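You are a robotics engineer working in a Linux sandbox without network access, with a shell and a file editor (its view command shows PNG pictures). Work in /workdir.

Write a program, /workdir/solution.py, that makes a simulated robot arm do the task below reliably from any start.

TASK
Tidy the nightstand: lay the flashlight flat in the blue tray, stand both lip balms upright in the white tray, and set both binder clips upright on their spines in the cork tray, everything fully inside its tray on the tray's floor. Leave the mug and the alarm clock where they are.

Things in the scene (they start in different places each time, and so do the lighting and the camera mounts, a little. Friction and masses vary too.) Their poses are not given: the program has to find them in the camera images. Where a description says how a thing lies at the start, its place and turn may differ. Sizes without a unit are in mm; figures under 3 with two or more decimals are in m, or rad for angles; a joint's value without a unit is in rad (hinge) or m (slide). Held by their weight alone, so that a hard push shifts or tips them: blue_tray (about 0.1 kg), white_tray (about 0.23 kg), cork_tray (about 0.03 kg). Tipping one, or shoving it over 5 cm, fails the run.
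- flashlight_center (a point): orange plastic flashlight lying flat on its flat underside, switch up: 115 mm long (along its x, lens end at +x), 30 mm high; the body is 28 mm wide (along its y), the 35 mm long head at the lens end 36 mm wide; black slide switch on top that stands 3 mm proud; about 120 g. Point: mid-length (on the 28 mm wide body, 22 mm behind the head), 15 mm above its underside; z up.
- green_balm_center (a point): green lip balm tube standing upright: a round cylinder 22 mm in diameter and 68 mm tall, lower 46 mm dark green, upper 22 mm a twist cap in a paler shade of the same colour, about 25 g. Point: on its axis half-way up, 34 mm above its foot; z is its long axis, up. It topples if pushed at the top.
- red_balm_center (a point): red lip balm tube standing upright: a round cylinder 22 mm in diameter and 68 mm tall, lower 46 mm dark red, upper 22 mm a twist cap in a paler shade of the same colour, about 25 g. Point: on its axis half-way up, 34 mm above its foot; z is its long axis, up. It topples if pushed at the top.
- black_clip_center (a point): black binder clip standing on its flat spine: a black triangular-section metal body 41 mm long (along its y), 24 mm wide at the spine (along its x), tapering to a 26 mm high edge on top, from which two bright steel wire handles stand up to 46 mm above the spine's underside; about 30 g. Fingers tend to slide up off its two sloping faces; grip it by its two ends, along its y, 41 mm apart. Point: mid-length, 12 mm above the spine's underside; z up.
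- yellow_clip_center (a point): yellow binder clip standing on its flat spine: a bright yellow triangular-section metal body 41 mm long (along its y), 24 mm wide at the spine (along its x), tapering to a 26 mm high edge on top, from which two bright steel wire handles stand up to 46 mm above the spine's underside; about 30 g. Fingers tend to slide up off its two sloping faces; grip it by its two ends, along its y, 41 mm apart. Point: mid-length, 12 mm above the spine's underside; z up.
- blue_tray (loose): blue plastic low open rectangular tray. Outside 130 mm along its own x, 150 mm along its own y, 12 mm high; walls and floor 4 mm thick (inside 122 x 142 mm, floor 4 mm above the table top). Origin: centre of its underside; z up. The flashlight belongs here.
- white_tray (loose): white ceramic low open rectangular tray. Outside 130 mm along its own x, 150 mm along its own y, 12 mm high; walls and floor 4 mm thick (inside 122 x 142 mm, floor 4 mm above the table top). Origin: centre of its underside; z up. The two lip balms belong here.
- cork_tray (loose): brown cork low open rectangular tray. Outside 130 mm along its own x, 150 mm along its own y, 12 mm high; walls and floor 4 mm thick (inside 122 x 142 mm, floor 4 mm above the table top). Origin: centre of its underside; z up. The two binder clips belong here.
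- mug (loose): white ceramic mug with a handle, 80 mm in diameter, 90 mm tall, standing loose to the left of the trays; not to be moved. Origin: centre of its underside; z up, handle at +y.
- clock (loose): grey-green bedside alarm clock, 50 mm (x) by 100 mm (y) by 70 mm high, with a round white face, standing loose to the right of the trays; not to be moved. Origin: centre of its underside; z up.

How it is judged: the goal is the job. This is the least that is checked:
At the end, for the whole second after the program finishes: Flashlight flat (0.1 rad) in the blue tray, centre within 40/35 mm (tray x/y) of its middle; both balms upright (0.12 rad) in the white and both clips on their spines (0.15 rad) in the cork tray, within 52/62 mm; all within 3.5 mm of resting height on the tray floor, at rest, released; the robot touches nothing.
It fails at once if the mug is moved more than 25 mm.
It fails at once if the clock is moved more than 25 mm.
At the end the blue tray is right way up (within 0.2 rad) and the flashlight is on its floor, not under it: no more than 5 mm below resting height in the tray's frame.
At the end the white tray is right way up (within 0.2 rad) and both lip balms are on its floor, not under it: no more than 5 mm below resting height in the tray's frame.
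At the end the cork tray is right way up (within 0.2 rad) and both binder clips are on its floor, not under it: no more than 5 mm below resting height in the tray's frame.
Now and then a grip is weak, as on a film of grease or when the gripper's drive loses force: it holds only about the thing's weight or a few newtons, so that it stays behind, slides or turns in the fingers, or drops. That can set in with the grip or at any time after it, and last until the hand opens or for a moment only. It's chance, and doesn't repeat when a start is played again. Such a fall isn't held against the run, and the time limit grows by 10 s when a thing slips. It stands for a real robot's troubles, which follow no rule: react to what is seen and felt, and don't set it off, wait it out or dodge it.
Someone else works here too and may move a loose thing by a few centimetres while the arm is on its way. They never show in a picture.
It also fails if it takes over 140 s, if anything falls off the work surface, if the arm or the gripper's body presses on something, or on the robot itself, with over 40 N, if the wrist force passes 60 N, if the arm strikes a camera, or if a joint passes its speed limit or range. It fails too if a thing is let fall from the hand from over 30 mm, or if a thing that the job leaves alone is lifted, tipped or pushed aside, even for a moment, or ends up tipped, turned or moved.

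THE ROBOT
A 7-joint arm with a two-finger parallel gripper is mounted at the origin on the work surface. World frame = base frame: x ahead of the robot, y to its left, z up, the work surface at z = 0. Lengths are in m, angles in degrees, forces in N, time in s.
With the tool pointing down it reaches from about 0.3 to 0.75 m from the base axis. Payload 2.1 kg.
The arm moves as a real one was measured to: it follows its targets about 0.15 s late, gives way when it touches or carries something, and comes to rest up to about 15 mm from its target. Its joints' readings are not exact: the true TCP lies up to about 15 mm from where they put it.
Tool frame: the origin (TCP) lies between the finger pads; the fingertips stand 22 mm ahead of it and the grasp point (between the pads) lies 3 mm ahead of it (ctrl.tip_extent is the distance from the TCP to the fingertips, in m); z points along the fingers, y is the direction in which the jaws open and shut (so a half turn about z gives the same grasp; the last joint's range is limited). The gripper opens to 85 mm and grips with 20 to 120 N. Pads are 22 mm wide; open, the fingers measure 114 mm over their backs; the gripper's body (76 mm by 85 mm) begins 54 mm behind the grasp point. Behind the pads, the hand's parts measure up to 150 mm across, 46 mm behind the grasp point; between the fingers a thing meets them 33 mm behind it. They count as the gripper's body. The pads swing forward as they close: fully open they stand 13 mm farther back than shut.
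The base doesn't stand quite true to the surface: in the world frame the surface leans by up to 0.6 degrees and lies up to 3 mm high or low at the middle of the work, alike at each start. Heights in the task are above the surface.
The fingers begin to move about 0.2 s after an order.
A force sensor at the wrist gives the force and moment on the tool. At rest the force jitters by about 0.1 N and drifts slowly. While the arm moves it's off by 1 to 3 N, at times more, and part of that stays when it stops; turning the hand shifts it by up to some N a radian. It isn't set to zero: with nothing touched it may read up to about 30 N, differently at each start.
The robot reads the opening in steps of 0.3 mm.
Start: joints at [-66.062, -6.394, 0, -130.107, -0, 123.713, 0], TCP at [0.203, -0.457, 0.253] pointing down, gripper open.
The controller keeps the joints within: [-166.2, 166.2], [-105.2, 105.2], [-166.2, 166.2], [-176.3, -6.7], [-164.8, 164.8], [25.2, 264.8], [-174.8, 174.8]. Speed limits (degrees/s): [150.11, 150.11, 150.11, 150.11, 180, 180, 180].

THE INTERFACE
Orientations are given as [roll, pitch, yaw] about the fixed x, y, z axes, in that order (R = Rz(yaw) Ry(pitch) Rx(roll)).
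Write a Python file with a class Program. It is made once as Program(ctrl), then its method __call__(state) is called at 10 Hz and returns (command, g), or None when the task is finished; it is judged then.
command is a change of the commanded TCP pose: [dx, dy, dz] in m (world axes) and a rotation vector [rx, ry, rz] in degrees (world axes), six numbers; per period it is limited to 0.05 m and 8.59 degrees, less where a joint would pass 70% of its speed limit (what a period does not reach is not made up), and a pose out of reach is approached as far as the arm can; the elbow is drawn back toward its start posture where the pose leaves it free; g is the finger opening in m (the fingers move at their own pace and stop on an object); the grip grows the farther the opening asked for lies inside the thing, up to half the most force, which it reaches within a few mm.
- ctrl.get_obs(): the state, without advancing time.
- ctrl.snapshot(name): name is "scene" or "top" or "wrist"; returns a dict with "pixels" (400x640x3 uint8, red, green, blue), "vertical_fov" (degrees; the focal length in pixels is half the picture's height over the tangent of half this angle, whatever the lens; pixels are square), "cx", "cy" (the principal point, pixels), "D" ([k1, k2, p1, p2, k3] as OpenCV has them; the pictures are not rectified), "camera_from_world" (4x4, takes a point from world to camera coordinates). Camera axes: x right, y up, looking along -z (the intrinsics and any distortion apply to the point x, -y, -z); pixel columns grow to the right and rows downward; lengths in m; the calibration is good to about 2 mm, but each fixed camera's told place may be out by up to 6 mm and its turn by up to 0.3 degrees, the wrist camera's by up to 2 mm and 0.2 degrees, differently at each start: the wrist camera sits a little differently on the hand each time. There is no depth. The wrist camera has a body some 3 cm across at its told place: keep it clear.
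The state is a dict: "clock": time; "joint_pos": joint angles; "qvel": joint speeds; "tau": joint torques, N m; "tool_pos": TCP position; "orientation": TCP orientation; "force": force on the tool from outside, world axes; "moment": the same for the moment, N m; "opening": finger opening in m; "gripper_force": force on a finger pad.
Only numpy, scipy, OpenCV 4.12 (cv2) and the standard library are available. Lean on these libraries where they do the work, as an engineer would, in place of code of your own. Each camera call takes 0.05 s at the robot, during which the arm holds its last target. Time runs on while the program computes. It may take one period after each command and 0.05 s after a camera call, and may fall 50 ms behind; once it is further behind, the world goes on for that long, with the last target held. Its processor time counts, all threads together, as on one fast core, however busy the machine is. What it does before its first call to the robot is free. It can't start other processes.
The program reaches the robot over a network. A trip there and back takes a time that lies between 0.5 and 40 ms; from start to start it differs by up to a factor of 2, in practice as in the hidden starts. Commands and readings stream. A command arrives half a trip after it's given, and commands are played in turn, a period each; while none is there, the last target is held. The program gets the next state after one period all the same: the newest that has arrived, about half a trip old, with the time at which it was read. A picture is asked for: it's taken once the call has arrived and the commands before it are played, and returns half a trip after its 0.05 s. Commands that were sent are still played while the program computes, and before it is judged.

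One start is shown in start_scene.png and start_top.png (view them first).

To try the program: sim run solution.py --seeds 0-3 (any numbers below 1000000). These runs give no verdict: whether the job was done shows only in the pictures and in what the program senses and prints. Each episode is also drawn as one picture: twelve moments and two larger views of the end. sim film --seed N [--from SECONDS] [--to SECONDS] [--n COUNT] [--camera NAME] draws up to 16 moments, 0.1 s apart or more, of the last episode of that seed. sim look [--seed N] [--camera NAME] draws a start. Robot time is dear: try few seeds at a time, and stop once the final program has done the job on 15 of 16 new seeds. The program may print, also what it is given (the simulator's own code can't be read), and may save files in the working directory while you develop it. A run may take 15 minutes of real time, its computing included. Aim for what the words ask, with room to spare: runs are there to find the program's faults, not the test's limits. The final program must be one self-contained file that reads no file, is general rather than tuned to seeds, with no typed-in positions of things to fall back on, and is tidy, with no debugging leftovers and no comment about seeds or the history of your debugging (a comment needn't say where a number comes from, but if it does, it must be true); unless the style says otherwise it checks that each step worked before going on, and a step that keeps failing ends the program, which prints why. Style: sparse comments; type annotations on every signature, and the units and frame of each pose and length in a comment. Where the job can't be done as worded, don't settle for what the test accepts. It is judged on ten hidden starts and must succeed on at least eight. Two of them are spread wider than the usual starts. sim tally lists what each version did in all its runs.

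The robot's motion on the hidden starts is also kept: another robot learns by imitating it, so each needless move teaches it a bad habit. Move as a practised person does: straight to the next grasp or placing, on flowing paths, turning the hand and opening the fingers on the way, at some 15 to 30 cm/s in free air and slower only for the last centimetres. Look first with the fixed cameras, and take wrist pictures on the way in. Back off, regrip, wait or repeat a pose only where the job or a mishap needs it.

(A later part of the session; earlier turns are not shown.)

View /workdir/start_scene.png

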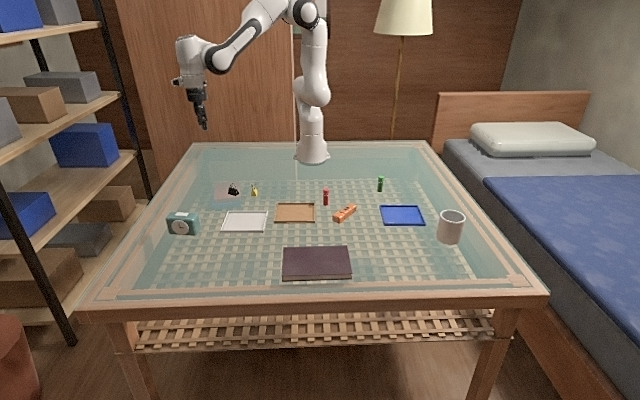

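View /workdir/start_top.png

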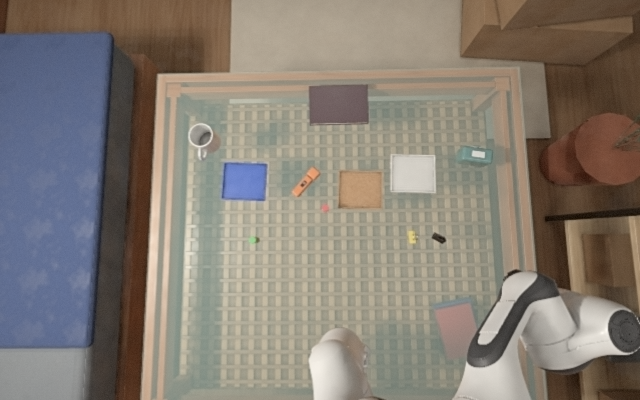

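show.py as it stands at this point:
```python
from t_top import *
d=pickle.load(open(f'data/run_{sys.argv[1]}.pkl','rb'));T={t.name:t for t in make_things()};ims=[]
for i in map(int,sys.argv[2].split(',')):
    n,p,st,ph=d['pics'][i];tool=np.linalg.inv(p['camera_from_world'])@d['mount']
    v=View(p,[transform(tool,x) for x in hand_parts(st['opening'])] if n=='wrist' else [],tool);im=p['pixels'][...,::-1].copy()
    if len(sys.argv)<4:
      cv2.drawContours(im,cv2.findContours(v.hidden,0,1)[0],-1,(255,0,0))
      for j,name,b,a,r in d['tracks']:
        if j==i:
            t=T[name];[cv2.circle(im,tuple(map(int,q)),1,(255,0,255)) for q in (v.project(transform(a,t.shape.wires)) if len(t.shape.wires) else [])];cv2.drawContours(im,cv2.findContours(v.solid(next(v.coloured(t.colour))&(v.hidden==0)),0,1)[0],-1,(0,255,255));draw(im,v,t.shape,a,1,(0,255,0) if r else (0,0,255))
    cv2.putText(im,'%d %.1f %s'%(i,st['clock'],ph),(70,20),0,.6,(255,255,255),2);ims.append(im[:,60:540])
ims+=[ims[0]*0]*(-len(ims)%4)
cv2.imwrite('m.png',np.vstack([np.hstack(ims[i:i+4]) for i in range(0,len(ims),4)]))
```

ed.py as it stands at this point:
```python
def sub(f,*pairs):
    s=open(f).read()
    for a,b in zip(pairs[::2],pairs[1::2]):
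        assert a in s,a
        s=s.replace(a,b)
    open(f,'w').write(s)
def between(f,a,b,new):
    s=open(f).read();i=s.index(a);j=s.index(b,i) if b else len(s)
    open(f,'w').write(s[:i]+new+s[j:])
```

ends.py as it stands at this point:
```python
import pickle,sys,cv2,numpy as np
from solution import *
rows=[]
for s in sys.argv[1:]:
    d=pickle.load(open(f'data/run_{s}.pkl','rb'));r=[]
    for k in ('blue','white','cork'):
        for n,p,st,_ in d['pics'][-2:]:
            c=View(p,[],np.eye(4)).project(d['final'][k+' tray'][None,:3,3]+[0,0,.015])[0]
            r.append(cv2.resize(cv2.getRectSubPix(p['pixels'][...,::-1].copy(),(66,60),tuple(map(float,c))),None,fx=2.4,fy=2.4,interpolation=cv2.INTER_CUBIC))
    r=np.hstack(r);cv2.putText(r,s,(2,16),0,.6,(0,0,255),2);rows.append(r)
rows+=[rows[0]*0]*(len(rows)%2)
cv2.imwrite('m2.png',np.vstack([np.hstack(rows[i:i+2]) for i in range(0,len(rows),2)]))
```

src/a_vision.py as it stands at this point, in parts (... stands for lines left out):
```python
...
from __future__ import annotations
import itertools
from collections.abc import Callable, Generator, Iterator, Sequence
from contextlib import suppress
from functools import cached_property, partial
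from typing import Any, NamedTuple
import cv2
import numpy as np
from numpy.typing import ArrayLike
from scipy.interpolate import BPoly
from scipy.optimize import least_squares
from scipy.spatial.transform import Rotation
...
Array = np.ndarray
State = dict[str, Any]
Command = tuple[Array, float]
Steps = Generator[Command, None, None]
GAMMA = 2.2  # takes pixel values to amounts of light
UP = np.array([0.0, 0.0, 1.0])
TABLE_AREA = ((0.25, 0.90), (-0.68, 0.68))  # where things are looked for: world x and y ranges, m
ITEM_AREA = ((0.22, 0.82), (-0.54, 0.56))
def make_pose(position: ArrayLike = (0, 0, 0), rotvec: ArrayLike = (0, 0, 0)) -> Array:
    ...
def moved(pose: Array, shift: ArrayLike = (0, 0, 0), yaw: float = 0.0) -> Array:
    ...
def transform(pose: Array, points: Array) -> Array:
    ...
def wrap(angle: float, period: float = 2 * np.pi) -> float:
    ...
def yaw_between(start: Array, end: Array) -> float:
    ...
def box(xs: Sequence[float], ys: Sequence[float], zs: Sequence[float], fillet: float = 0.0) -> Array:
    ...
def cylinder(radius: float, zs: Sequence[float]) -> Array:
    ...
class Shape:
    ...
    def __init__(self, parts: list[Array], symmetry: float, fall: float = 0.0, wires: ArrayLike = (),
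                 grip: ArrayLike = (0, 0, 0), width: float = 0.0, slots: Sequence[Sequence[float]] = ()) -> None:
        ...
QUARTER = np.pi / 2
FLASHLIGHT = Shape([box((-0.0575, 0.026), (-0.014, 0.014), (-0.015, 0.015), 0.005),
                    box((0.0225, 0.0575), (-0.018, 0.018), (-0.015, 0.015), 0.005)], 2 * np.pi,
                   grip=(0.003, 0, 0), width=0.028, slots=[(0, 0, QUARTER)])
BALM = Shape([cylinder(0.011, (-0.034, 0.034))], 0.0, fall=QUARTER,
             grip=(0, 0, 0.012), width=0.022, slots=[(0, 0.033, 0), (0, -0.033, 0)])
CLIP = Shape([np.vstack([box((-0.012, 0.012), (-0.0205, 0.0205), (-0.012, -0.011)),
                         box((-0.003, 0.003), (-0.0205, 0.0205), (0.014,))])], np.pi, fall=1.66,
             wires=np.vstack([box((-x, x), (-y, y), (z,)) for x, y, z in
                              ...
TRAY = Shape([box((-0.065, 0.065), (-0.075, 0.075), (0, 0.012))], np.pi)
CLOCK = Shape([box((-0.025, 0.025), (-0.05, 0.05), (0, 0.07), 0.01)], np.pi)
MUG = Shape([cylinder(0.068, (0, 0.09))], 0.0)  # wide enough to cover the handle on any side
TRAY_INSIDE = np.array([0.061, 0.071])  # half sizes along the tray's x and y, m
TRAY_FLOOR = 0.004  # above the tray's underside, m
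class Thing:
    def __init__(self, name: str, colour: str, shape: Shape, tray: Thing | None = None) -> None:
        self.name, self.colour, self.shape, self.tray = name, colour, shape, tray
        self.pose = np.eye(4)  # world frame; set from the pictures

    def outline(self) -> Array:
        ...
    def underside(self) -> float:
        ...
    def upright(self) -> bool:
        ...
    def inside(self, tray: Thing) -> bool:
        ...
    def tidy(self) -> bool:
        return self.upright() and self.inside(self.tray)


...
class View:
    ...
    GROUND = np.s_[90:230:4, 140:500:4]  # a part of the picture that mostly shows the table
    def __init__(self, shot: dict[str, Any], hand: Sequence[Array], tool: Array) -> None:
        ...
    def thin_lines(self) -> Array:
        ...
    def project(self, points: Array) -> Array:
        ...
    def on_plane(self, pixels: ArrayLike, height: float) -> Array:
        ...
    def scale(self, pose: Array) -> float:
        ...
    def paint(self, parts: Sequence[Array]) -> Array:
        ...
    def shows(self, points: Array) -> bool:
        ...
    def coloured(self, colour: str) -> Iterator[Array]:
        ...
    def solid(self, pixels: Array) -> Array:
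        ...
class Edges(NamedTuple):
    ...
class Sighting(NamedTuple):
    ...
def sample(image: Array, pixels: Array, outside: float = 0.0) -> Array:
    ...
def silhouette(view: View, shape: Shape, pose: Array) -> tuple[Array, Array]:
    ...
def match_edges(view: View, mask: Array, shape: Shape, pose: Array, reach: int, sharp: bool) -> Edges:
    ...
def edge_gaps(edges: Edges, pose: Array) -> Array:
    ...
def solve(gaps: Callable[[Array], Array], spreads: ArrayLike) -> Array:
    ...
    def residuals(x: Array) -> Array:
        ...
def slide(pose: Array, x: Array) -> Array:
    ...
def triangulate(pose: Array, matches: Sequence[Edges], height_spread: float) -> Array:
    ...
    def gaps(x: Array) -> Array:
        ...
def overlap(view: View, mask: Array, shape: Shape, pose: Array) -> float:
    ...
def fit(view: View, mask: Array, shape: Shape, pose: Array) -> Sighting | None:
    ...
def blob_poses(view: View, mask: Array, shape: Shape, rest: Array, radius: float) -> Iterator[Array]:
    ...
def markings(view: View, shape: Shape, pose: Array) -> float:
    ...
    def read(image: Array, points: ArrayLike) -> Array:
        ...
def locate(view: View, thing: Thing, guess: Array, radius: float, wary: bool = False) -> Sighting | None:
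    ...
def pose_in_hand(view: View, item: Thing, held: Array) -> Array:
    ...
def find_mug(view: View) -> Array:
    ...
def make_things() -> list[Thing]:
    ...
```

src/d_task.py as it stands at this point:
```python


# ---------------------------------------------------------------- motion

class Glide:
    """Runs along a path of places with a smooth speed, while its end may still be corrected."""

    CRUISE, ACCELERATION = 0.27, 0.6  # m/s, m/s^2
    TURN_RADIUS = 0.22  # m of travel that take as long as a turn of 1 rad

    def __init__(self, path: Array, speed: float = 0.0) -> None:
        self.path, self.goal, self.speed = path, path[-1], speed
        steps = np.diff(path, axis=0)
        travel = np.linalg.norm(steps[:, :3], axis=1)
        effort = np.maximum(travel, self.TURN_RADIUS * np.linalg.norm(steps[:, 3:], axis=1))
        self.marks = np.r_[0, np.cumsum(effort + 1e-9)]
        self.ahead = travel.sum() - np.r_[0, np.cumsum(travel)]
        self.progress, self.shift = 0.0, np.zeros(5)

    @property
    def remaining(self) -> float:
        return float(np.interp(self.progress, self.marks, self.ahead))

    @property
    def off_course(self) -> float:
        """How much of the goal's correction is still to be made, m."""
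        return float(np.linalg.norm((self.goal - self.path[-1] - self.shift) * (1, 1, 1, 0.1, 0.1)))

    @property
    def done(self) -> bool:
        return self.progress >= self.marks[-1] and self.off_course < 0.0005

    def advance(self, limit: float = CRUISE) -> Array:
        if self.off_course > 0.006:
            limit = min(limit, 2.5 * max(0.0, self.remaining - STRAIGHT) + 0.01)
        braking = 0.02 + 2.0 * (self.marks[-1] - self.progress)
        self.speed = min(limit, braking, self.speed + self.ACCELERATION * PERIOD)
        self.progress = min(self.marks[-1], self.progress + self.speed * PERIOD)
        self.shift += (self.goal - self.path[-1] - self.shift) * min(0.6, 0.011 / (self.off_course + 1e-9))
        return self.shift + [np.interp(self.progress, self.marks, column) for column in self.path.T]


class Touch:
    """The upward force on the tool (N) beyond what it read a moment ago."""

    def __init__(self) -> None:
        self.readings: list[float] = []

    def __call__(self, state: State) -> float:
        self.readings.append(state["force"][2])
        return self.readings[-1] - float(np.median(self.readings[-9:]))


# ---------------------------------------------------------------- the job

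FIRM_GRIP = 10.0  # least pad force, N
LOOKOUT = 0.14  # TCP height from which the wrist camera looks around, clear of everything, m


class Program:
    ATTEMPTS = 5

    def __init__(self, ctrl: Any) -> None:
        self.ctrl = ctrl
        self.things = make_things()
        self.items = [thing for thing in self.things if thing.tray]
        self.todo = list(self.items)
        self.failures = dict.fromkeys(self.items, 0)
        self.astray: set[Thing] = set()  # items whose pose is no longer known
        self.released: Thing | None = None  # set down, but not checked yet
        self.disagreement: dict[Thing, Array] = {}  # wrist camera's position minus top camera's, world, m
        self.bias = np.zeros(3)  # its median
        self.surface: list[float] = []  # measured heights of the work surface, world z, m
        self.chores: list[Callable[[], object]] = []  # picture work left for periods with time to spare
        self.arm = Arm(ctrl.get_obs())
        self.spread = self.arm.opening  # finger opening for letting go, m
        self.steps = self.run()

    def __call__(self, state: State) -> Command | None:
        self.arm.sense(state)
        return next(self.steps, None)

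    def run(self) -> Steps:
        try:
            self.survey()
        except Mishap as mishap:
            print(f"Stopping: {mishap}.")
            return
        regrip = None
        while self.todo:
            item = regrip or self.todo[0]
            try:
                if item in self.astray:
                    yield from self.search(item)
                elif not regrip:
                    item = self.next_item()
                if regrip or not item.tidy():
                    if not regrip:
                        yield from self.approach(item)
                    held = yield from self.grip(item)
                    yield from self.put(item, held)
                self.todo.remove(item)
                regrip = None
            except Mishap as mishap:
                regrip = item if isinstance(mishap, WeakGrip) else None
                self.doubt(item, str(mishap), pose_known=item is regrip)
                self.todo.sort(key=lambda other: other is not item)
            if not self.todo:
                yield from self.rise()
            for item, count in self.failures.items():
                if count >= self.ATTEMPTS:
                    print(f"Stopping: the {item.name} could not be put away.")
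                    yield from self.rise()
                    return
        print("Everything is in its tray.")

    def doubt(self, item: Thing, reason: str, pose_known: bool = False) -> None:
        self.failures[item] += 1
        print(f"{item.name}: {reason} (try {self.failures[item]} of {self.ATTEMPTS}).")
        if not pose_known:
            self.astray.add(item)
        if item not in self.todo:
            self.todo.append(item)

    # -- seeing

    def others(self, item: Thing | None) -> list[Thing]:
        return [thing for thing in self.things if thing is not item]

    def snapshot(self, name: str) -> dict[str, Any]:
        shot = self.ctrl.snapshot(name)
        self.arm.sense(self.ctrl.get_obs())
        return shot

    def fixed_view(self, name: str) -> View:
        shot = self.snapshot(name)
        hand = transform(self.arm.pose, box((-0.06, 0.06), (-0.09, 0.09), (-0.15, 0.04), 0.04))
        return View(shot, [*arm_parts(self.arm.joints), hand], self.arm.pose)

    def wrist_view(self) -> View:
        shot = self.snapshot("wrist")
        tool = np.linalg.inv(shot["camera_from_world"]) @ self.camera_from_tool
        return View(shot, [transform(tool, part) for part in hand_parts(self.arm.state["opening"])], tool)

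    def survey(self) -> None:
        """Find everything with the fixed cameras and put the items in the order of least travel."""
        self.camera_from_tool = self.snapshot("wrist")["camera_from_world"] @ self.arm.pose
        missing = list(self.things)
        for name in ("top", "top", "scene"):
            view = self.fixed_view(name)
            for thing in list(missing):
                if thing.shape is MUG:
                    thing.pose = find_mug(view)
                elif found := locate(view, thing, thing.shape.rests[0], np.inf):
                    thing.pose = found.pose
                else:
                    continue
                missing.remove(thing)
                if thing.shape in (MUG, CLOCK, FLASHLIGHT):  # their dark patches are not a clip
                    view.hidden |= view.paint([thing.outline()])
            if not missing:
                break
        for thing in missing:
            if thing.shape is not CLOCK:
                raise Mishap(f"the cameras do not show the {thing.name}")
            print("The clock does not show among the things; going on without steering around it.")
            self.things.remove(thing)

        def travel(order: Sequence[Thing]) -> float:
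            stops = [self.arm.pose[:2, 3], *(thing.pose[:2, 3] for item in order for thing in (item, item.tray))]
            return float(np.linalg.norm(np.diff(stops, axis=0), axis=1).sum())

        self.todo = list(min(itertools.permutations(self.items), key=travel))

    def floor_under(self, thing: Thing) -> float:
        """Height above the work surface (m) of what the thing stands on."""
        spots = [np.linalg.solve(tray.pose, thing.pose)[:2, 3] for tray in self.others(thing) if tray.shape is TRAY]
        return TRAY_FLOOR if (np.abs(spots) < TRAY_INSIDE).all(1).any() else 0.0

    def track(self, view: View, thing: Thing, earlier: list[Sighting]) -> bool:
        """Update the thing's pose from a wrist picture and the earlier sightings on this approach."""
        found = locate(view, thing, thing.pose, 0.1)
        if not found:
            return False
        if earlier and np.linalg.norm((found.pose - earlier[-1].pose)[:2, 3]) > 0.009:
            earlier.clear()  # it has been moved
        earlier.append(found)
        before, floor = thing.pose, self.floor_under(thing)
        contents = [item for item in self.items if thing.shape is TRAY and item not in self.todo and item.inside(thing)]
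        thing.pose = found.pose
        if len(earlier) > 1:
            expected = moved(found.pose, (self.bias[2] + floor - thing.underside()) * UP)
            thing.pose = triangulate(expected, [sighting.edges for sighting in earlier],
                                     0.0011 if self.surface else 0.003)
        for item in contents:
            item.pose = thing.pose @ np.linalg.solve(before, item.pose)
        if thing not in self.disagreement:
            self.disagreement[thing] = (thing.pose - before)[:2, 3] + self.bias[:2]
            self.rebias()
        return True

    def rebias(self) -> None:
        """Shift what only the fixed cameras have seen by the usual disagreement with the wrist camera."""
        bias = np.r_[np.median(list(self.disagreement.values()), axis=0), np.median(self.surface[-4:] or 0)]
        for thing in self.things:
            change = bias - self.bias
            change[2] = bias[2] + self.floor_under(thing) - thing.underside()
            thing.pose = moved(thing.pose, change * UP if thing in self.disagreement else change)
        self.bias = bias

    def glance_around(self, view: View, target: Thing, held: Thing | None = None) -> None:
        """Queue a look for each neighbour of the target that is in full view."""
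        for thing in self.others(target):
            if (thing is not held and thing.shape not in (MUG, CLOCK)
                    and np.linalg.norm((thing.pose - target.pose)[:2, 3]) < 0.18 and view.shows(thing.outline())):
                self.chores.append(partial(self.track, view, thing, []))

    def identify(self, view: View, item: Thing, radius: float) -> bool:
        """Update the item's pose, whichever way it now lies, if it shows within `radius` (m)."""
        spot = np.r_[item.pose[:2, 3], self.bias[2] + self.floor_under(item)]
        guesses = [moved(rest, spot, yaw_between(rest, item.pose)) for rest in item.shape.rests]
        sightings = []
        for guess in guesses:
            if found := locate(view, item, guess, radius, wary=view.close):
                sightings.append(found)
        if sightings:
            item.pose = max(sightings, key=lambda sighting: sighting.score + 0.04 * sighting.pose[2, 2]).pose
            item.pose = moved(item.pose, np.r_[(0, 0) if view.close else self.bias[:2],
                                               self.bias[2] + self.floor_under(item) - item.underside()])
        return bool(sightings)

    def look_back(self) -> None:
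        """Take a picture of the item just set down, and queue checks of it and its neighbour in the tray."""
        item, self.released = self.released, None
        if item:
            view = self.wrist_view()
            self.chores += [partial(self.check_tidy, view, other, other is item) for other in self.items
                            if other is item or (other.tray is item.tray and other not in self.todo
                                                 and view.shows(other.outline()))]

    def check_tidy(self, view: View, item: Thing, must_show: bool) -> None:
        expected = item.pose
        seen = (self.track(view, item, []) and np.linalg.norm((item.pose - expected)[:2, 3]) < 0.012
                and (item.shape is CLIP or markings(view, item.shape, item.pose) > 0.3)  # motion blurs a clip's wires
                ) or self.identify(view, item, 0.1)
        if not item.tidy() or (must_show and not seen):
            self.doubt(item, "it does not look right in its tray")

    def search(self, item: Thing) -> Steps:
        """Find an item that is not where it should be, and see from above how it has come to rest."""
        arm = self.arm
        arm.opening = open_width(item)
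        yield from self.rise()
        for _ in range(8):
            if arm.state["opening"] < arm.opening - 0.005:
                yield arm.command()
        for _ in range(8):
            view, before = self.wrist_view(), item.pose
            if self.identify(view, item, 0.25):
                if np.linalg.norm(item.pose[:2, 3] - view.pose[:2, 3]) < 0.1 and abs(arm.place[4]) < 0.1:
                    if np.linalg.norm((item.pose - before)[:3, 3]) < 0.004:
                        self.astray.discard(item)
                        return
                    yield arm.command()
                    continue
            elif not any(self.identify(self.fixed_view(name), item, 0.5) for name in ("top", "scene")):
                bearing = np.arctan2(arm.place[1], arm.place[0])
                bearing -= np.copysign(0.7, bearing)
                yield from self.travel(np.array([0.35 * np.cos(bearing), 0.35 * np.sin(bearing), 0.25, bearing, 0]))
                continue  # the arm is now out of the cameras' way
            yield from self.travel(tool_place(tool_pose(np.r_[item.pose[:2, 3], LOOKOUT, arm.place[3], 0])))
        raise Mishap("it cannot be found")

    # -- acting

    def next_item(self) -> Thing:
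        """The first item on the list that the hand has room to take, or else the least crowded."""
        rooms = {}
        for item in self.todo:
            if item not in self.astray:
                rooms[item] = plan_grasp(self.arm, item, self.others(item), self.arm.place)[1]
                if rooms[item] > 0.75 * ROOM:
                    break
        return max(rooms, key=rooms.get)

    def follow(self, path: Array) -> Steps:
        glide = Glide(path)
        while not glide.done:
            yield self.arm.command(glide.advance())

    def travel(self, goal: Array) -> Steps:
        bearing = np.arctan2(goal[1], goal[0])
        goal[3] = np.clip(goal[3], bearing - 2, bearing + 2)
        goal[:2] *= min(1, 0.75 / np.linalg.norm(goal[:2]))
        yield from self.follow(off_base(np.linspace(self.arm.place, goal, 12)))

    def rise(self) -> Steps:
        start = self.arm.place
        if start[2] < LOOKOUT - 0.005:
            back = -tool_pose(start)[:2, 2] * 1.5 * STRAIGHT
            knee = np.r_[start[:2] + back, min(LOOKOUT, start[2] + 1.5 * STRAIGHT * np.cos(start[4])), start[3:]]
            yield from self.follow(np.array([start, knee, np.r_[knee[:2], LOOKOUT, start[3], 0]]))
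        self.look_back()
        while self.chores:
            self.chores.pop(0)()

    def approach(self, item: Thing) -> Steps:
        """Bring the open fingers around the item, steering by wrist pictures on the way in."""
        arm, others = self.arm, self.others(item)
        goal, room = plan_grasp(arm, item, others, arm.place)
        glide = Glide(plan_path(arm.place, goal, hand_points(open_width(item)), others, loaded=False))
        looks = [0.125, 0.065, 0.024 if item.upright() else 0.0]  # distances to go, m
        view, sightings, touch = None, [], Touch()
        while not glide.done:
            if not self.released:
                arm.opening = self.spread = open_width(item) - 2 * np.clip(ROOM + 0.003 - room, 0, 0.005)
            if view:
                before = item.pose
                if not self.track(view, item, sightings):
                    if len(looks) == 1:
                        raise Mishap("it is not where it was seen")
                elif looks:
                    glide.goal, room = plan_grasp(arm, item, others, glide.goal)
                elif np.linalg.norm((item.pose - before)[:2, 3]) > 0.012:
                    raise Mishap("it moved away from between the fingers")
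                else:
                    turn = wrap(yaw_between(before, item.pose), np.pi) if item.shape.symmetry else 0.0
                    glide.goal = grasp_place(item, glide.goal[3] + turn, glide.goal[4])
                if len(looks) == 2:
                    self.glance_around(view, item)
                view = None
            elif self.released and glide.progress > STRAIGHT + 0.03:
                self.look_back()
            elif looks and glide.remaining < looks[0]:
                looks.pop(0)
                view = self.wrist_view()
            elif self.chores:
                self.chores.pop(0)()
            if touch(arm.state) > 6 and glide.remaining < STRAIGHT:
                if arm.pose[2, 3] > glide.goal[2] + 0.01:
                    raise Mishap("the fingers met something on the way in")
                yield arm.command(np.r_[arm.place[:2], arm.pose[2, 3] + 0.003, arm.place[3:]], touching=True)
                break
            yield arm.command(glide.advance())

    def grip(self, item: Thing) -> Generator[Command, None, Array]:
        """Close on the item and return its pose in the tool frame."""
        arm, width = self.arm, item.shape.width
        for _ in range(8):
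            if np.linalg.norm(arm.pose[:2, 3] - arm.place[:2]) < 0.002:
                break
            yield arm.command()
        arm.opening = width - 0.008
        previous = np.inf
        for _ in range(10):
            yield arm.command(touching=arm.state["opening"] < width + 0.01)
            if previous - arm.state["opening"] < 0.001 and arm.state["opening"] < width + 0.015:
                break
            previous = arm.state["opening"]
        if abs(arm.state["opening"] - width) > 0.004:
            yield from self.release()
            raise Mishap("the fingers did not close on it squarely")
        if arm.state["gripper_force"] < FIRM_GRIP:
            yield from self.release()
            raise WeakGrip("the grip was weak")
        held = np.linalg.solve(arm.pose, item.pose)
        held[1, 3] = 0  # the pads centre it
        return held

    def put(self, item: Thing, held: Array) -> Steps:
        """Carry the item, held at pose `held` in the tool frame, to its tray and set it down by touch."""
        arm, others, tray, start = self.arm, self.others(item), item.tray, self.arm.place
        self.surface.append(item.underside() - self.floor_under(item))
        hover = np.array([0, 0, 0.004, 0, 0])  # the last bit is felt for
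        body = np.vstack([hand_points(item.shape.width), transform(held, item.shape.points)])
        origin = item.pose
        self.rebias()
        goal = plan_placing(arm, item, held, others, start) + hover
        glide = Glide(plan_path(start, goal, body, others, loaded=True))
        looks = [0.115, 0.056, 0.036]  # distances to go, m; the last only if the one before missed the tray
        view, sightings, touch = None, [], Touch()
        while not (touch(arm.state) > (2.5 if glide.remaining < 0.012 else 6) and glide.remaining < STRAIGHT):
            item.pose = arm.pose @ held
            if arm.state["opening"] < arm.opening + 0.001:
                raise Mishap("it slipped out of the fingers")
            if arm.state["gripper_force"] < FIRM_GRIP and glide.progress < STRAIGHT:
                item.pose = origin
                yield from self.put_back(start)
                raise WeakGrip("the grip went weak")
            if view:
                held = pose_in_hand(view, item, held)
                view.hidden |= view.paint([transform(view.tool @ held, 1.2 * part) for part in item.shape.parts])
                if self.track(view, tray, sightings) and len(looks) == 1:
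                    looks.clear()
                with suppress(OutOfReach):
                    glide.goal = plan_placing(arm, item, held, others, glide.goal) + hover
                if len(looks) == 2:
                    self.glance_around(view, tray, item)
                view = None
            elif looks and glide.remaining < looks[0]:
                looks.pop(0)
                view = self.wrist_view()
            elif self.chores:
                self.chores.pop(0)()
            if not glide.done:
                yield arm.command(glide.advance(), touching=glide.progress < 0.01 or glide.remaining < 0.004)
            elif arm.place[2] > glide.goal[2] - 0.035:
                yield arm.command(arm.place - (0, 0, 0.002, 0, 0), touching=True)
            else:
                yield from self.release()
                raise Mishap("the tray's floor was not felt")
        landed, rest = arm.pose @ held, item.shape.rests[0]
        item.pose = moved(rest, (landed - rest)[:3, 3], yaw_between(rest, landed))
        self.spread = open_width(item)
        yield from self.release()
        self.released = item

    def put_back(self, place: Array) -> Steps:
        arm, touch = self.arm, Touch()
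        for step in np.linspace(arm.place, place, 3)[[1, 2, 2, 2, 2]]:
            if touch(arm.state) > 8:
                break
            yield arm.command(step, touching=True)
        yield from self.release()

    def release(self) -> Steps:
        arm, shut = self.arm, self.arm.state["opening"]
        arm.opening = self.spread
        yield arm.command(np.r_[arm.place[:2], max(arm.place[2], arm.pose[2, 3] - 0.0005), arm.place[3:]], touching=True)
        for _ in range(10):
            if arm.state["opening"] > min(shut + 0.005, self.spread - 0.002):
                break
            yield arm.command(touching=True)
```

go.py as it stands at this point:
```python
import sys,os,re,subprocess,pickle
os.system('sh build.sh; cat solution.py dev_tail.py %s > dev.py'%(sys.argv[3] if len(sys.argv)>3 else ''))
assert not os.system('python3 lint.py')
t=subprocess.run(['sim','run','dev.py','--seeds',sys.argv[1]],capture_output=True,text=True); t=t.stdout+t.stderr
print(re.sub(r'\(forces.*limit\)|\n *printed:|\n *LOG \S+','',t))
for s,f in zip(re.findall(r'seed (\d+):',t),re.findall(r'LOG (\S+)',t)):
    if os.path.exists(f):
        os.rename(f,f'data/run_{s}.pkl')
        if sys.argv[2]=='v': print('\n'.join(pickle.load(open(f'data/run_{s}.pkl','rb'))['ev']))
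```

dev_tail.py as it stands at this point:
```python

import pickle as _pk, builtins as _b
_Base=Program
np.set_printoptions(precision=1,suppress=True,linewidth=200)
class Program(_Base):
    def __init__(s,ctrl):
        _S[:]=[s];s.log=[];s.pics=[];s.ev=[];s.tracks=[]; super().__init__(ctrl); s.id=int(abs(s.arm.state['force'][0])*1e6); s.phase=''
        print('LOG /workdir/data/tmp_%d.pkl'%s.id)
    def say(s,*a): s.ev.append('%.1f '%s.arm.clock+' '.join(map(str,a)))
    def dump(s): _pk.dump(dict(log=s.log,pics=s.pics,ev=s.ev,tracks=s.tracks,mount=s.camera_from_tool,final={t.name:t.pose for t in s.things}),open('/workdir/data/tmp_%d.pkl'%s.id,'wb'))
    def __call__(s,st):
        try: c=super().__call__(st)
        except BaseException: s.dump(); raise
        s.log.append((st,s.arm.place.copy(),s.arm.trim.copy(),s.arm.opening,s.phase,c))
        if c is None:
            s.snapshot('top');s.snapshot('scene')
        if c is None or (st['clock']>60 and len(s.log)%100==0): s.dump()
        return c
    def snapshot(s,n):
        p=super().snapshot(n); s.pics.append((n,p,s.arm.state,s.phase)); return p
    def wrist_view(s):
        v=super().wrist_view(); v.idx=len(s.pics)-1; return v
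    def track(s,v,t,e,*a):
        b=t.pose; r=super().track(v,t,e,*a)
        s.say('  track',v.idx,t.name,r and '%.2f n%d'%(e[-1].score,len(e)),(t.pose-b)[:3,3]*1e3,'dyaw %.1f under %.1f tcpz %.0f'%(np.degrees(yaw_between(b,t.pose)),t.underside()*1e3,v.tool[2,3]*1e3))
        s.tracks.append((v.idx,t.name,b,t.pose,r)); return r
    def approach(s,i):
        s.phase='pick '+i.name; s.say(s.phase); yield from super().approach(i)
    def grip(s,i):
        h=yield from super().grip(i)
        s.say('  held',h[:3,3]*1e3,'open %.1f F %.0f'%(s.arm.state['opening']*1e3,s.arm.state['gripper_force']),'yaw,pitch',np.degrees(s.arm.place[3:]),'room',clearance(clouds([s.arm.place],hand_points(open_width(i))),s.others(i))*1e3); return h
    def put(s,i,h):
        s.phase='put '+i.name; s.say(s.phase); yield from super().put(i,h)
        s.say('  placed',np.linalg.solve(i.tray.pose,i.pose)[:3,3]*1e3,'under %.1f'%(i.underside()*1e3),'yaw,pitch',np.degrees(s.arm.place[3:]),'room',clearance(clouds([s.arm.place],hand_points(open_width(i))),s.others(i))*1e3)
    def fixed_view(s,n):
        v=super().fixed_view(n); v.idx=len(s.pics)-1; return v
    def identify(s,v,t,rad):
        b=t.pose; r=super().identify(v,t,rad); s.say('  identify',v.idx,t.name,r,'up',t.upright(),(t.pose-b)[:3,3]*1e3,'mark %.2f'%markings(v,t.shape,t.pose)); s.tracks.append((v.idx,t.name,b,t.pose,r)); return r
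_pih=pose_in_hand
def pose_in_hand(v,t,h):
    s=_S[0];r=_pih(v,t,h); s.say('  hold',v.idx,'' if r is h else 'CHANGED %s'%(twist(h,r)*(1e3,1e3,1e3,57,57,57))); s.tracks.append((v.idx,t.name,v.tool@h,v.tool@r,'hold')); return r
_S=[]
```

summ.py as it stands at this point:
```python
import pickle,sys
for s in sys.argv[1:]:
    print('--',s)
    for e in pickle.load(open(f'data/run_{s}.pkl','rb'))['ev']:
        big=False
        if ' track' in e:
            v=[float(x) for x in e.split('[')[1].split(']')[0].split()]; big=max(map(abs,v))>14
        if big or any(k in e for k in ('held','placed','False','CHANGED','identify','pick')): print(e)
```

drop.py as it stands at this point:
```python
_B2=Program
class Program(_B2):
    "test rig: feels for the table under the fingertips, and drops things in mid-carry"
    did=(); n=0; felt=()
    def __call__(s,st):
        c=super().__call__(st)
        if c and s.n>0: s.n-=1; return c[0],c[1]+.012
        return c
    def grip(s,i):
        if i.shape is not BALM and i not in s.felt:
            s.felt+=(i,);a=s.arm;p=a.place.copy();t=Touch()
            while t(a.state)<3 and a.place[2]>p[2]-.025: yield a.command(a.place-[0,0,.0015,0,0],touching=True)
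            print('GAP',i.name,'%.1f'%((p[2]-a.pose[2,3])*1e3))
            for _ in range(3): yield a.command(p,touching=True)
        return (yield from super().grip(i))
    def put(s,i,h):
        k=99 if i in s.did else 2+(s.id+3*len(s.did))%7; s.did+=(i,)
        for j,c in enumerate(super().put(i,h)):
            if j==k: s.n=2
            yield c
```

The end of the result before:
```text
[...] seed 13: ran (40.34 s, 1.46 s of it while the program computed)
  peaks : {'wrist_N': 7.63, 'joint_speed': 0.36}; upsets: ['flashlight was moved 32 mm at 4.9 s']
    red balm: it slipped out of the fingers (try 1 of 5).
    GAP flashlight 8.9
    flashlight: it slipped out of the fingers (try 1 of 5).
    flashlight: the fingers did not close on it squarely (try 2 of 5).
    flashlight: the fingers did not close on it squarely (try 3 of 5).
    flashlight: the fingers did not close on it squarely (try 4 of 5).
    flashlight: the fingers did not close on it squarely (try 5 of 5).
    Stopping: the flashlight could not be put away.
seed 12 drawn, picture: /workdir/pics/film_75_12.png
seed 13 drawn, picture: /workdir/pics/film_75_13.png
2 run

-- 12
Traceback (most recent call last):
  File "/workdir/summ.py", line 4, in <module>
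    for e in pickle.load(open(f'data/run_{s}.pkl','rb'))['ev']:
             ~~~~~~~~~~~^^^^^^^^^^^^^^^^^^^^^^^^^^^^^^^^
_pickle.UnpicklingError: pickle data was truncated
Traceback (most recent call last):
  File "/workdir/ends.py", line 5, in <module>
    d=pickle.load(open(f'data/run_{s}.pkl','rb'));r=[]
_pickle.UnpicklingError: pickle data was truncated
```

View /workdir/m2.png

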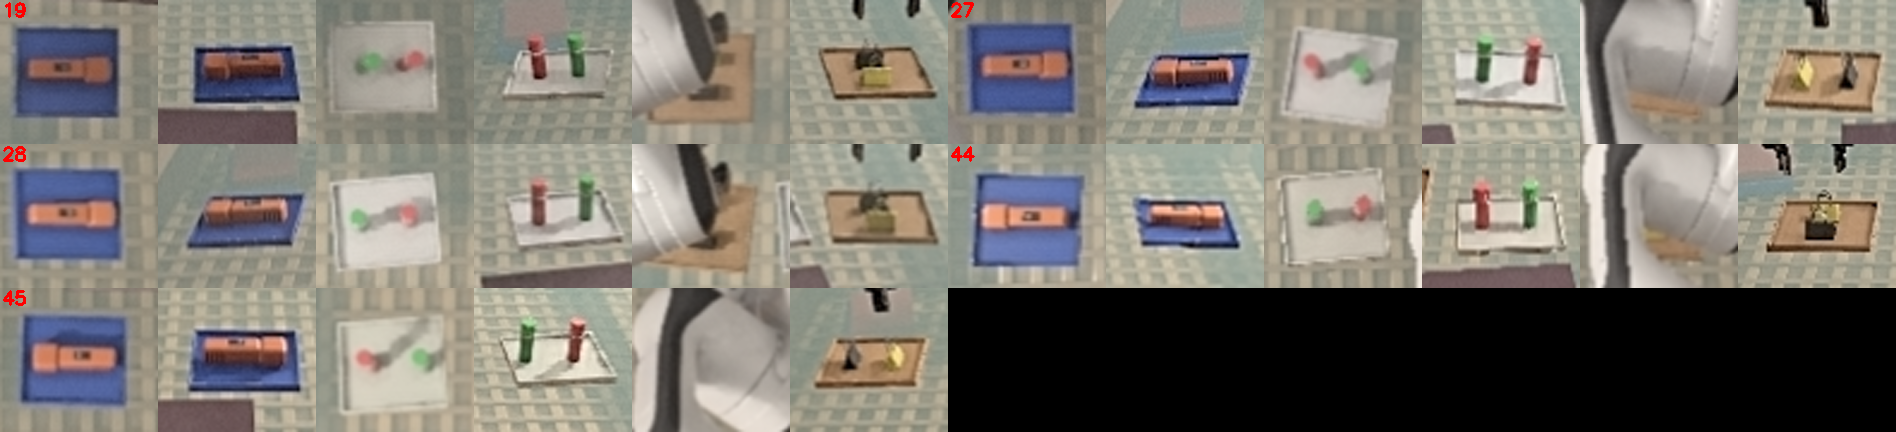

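```bash
cd /workdir; python3 summ.py 13; python3 show.py 13 16,17,18,19,21,22,23,26; sim film --seed 12 --from 17 --to 30 --n 12 --camera wrist; cp $(ls -t pics/*.png|head -1) a.png
```

View /workdir/m.png

View /workdir/a.png

```text
-- 13
0.1 pick red balm
4.1   held [-1.1  0.  15.4] open 20.3 F 59 yaw,pitch [-66.1   0. ] room [35.9]
5.5   identify 5 red balm False up True [0. 0. 0.] mark 0.80
5.6   identify 6 red balm False up True [0. 0. 0.] mark 0.80
5.7   identify 7 red balm True up False [ -62.7  -56.6 -108. ] mark 0.66
7.2   identify 8 red balm True up True [48.7  1.7 23. ] mark 0.80
7.5   identify 9 red balm True up True [0.1 0.4 0. ] mark 0.80
7.5 pick red balm
10.0   held [-0.9  0.  15.6] open 20.3 F 59 yaw,pitch [-66.1   0. ] room [30.5]
14.1   placed [  1.6 -35.8  38.3] under 5.8 yaw,pitch [-66.1   0. ] room [21.7]
14.1 pick flashlight
15.2   track 16 flashlight 0.87 n1 [ -9.6 -37.1   0. ] dyaw -0.7 under 2.7 tcpz 145
19.3   held [-3.3  0.  14.4] open 26.8 F 61 yaw,pitch [-48.3   0. ] room [59.9]
21.5   identify 20 flashlight True up True [-54.3  63.4 -83.4] mark 0.00
21.8   identify 21 flashlight True up True [-1.5 -0.8  0. ] mark 0.00
21.8 pick flashlight
26.2   identify 25 flashlight True up True [ 3.5 -1.6 -1.3] mark 0.00
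26.5   identify 26 flashlight True up True [0.2 0.1 0. ] mark 0.00
26.5 pick flashlight
30.5   identify 30 flashlight True up True [ 0.4 -4.4 -4.8] mark 0.33
30.8   identify 31 flashlight True up True [0.  0.9 0. ] mark 0.33
30.8 pick flashlight
34.8   identify 35 flashlight True up True [ 1.1 -3.1  1. ] mark 0.33
34.8 pick flashlight
picture: /workdir/pics/part_0_12.png
```

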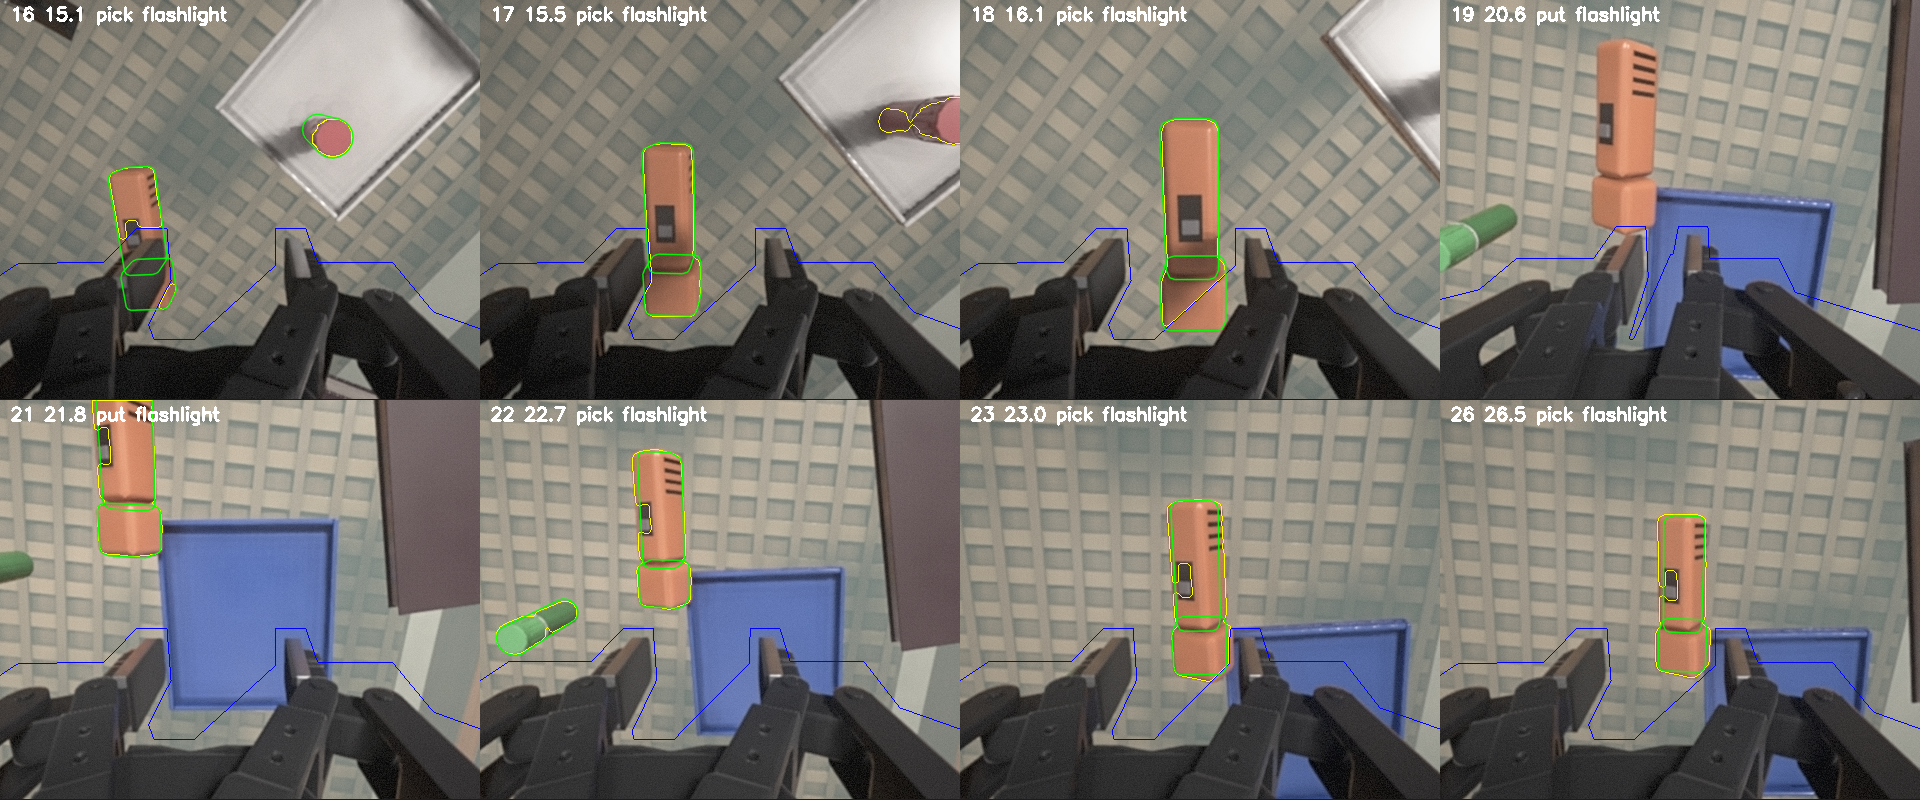

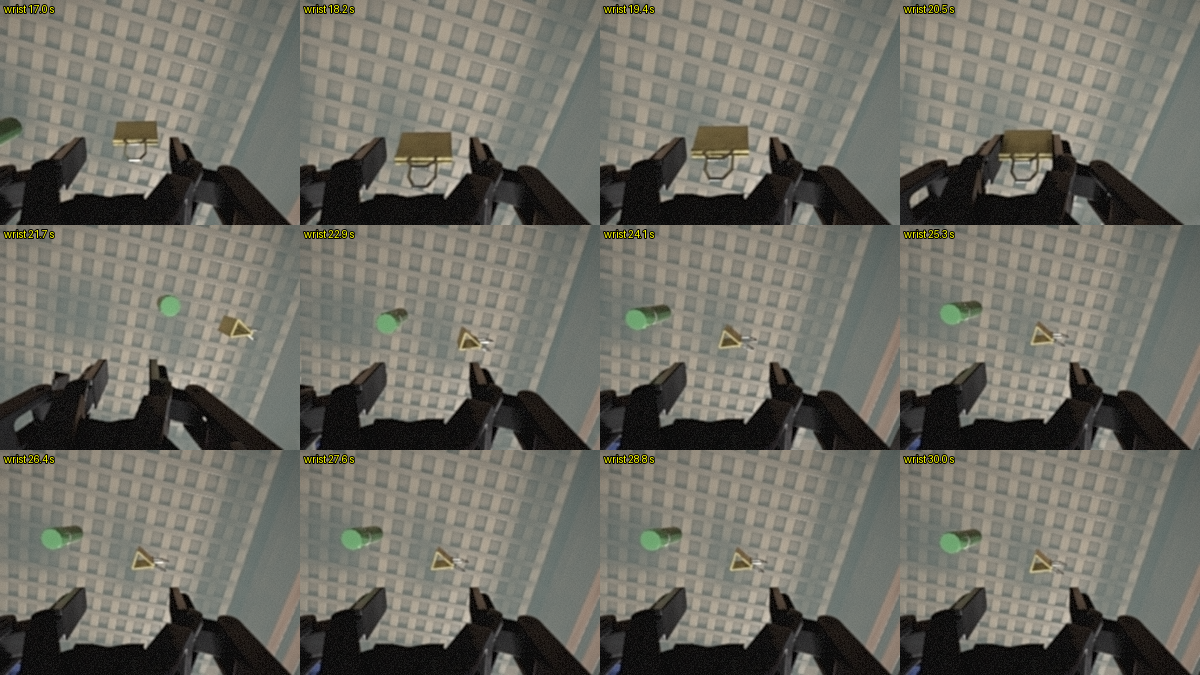

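```bash
cd /workdir; python3 - <<'E'
from ed import *
sub('src/a_vision.py','''set from the pictures
''','''set from the pictures
        self.rolled = False  # a flashlight whose switch is not on top
''','return self.upright() and self.inside(self.tray)','return self.upright() and not self.rolled and self.inside(self.tray)')
sub('src/d_task.py','''- item.underside()])
        return bool''','''- item.underside()])
            item.rolled = view.close and item.shape is FLASHLIGHT and markings(view, item.shape, item.pose) < 0.3
        return bool''','''        if abs(arm.state["opening"] - width) > 0.004:
''','''        slack = 0.014 if item.shape is FLASHLIGHT else 0.004  # leaning, it is wider, and drops flat when let go
        if not width - 0.0045 < arm.state["opening"] < width + slack:
''','''        self.spread = open_width(item)
''','''        self.spread, item.rolled = open_width(item), False
''','''        arm.opening = open_width(item)
        yield from self.rise()
''','''        arm.opening = self.spread
        yield from self.rise()
        arm.opening = open_width(item)
''','''                if np.linalg.norm(item.pose[:2, 3] - view.pose[:2, 3]) < 0.1 and abs(arm.place[4]) < 0.1:
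''','''                distance = np.linalg.norm(item.pose[:2, 3] - arm.place[:2])
                if distance < (0.1 if view.shows(item.outline()) else 0.025) and abs(arm.place[4]) < 0.1:
''')
sub('dev_tail.py','pics=s.pics,','pics=[p if i<60 or i>len(s.pics)-4 else None for i,p in enumerate(s.pics)],')
import pickle,glob,numpy as np
for s in [1,2,3,4,5,6,7,8,9,10,19,27,28,44,45]:
    L=pickle.load(open(f'data/run_{s}.pkl','rb'))['log']
    print(s,[(round(b[0]['clock'],1),round(b[0]['tool_pos'][2]*1e3)) for a,b in zip(L,L[1:]) if a[0]['gripper_force']>45>b[0]['gripper_force'] and a[3]<.035],end=' ')
E
sed -i 's/if i.shape is not BALM and i not in s.felt:/if 0:/' drop.py
python3 go.py 13-14 q drop.py; python3 summ.py 13 14; python3 ends.py 13 14
```

View /workdir/m2.png

```text
1 [(25.0, 62)] 2 [(30.9, 177)] 3 [] 4 [(32.1, 49)] 5 [(18.9, 28)] 6 [] 7 [(32.3, 29)] 8 [] 9 [] 10 [] 19 [(4.0, 55), (12.4, 31), (14.0, 30)] 27 [] 28 [] 44 [] 45 [(4.3, 81), (17.2, 32)] seed 13: ran (63.6 s, 1.84 s of it while the program computed)
  peaks : {'wrist_N': 10.01, 'joint_speed': 0.7}; upsets: ['flashlight was moved 32 mm at 4.9 s']
    red balm: it slipped out of the fingers (try 1 of 5).
    flashlight: it slipped out of the fingers (try 1 of 5).
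    green balm: it slipped out of the fingers (try 1 of 5).
    black clip: it slipped out of the fingers (try 1 of 5).
    yellow clip: it slipped out of the fingers (try 1 of 5).
    Everything is in its tray.
seed 14: ran (68.84 s, 2.33 s of it while the program computed)
  peaks : {'wrist_N': 8.14, 'joint_speed': 0.71}
    yellow clip: it slipped out of the fingers (try 1 of 5).
    flashlight: it slipped out of the fingers (try 1 of 5).
    green balm: it slipped out of the fingers (try 1 of 5).
    black clip: it slipped out of the fingers (try 1 of 5).
    red balm: it slipped out of the fingers (try 1 of 5).
    Everything is in its tray.
seed 13 drawn, picture: /workdir/pics/film_77_13.png
seed 14 drawn, picture: /workdir/pics/film_77_14.png
2 run

-- 13
0.1 pick red balm
4.1   held [-1.1  0.  15.4] open 20.3 F 59 yaw,pitch [-66.1   0. ] room [35.9]
5.5   identify 5 red balm False up True [0. 0. 0.] mark 0.80
5.6   identify 6 red balm False up True [0. 0. 0.] mark 0.80
5.7   identify 7 red balm True up False [ -57.  -57. -108.] mark -0.66
7.2   identify 8 red balm True up True [43.2  1.2 23. ] mark 0.80
8.2   identify 9 red balm True up True [-1.3 -0.1  0. ] mark 0.80
8.2 pick red balm
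10.7   held [-0.6  0.  15.7] open 20.3 F 59 yaw,pitch [-66.1   0. ] room [29.5]
14.8   placed [  2.  -35.6  38.8] under 6.4 yaw,pitch [-66.1   0.1] room [22.3]
14.8 pick flashlight
16.0   track 16 flashlight 0.87 n1 [ -9.6 -36.7   0. ] dyaw -0.6 under 3.0 tcpz 145
18.2   held [-3.9  0.  15.1] open 26.8 F 60 yaw,pitch [-48.2   0. ] room [60.2]
20.4   identify 20 flashlight True up True [-59.3  61.8 -82.8] mark 0.00
21.9   identify 21 flashlight True up True [2.8 1.  0. ] mark 0.00
21.9 pick flashlight
24.1   held [-3.6  0.  15.4] open 34.9 F 60 yaw,pitch [-82.2   0. ] room [18.3]
27.0   placed [-1.9  1.1 18.4] under 8.7 yaw,pitch [-82.9   0.1] room [22.]
27.0 pick green balm
30.2   held [-0.8  0.  16. ] open 20.3 F 59 yaw,pitch [-82.9   0. ] room [68.7]
32.0   identify 31 green balm True up False [   3.9    4.1 -129.7] mark 1.00
32.3   identify 32 green balm True up False [ 0.  -0.2  0. ] mark 1.00
32.3 pick green balm
37.1   held [-7.4  0.  31.4] open 19.3 F 59 yaw,pitch [ 78.1 -45. ] room [25.4]
41.5   placed [ 1.8 34.2 36.7] under 5.7 yaw,pitch [18.1 44.9] room [14.3]
41.5 pick black clip
45.2   held [ 0.   0.  16.6] open 39.0 F 61 yaw,pitch [98.8  0. ] room [74.8]
47.1   identify 41 black clip True up False [-47.8  -2.  -87.7] mark 0.74
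48.5   identify 42 black clip True up False [0.2 2.5 0. ] mark 0.70
48.5 pick black clip
52.1   held [-0.7  0.  20.7] open 38.3 F 60 yaw,pitch [81.3 47.6] room [258.5]
55.5   placed [ 3.2 28.8 27.4] under 20.0 yaw,pitch [ 91.5 -47.3] room [15.4]
55.5 pick yellow clip
58.7   held [-0.4  0.  16.5] open 39.3 F 61 yaw,pitch [76.7  0. ] room [18.5]
60.8   identify 52 yellow clip True up True [ -1.7  17.2 -77.2] mark 0.65
62.0   identify 53 yellow clip True up True [1.6 0.2 0. ] mark 0.76
-- 14
0.1 pick yellow clip
3.7   held [-1.5  0.  16.2] open 39.3 F 61 yaw,pitch [-84.1   0. ] room [92.2]
5.2   identify 5 yellow clip True up True [-43.2 -31.7 -88.8] mark 0.51
6.8   identify 6 yellow clip True up True [1.1 3.4 0. ] mark 0.78
6.8 pick yellow clip
9.3   held [-1.3  0.  16.7] open 39.3 F 61 yaw,pitch [-81.6   0. ] room [83.9]
12.5   placed [ -0.2 -30.3  17.9] under 7.1 yaw,pitch [-85.3   0. ] room [15.4]
12.5 pick flashlight
16.2   held [ 3.   0.  14.6] open 26.8 F 62 yaw,pitch [-104.2    0. ] room [14.1]
18.8   identify 18 flashlight True up True [ -3.7 -14.7 -63.1] mark 0.67
19.1   identify 19 flashlight True up True [ 0.1 -0.   0. ] mark 0.67
19.1 pick flashlight
21.4   held [ 4.3  0.  15. ] open 27.1 F 60 yaw,pitch [-108.9    0. ] room [7.6]
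24.0   placed [ 2.1 -0.5 19.8] under 6.5 yaw,pitch [-95.7  -0.2] room [22.]
24.0 pick green balm
27.1   held [-0.6  0.  15.6] open 20.3 F 59 yaw,pitch [-50.7   0. ] room [62.4]
29.0   identify 29 green balm True up False [  -2.3  -51.1 -128.8] mark 1.00
29.2   identify 30 green balm True up False [-18.8 -23.7   0. ] mark 1.00
29.5   identify 31 green balm True up False [-12.6 -15.3   0. ] mark 0.96
30.8   identify 32 green balm True up False [-11.3  -9.9   0. ] mark 1.00
31.2   identify 33 green balm True up False [-0.1  0.3  0. ] mark 1.00
31.2 pick green balm
34.0   held [-9.9  0.  25.7] open 19.0 F 59 yaw,pitch [-39.4 -27.8] room [-0.3]
37.3   placed [16.8 18.  47.3] under 16.9 yaw,pitch [-54.4  61.9] room [17.3]
37.3 pick black clip
41.0   held [ 1.6  0.  18.5] open 39.0 F 61 yaw,pitch [-62.   0.] room [23.5]
42.8   identify 42 black clip True up True [-13.1 -56.3 -80.9] mark 0.95
44.4   identify 43 black clip True up True [-3.3  2.3  0. ] mark 0.36
44.4 pick black clip
47.5   held [-2.9  0.  17.6] open 39.3 F 60 yaw,pitch [-33.6   0. ] room [4.8]
51.0   placed [-1.2 28.1 14.4] under 5.2 yaw,pitch [-85.4   0.3] room [15.4]
51.0 pick red balm
54.1   held [-0.   0.  15.7] open 20.3 F 59 yaw,pitch [-85.4   0. ] room [87.8]
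55.8   identify 53 red balm True up False [ -52.4    1.1 -132.3] mark 0.87
56.1   identify 54 red balm True up False [ 0.1 -0.   0. ] mark 0.93
56.1 pick red balm
59.4   held [-8.5  0.  30. ] open 19.3 F 59 yaw,pitch [-127.7  -45. ] room [38.5]
62.9   track 57 white tray 0.94 n1 [-17.4  -0.1   5.7] dyaw 0.9 under 8.9 tcpz 207
65.4   placed [ -3.4 -30.9  37.1] under 8.0 yaw,pitch [52.3 45.1] room [30.1]
```

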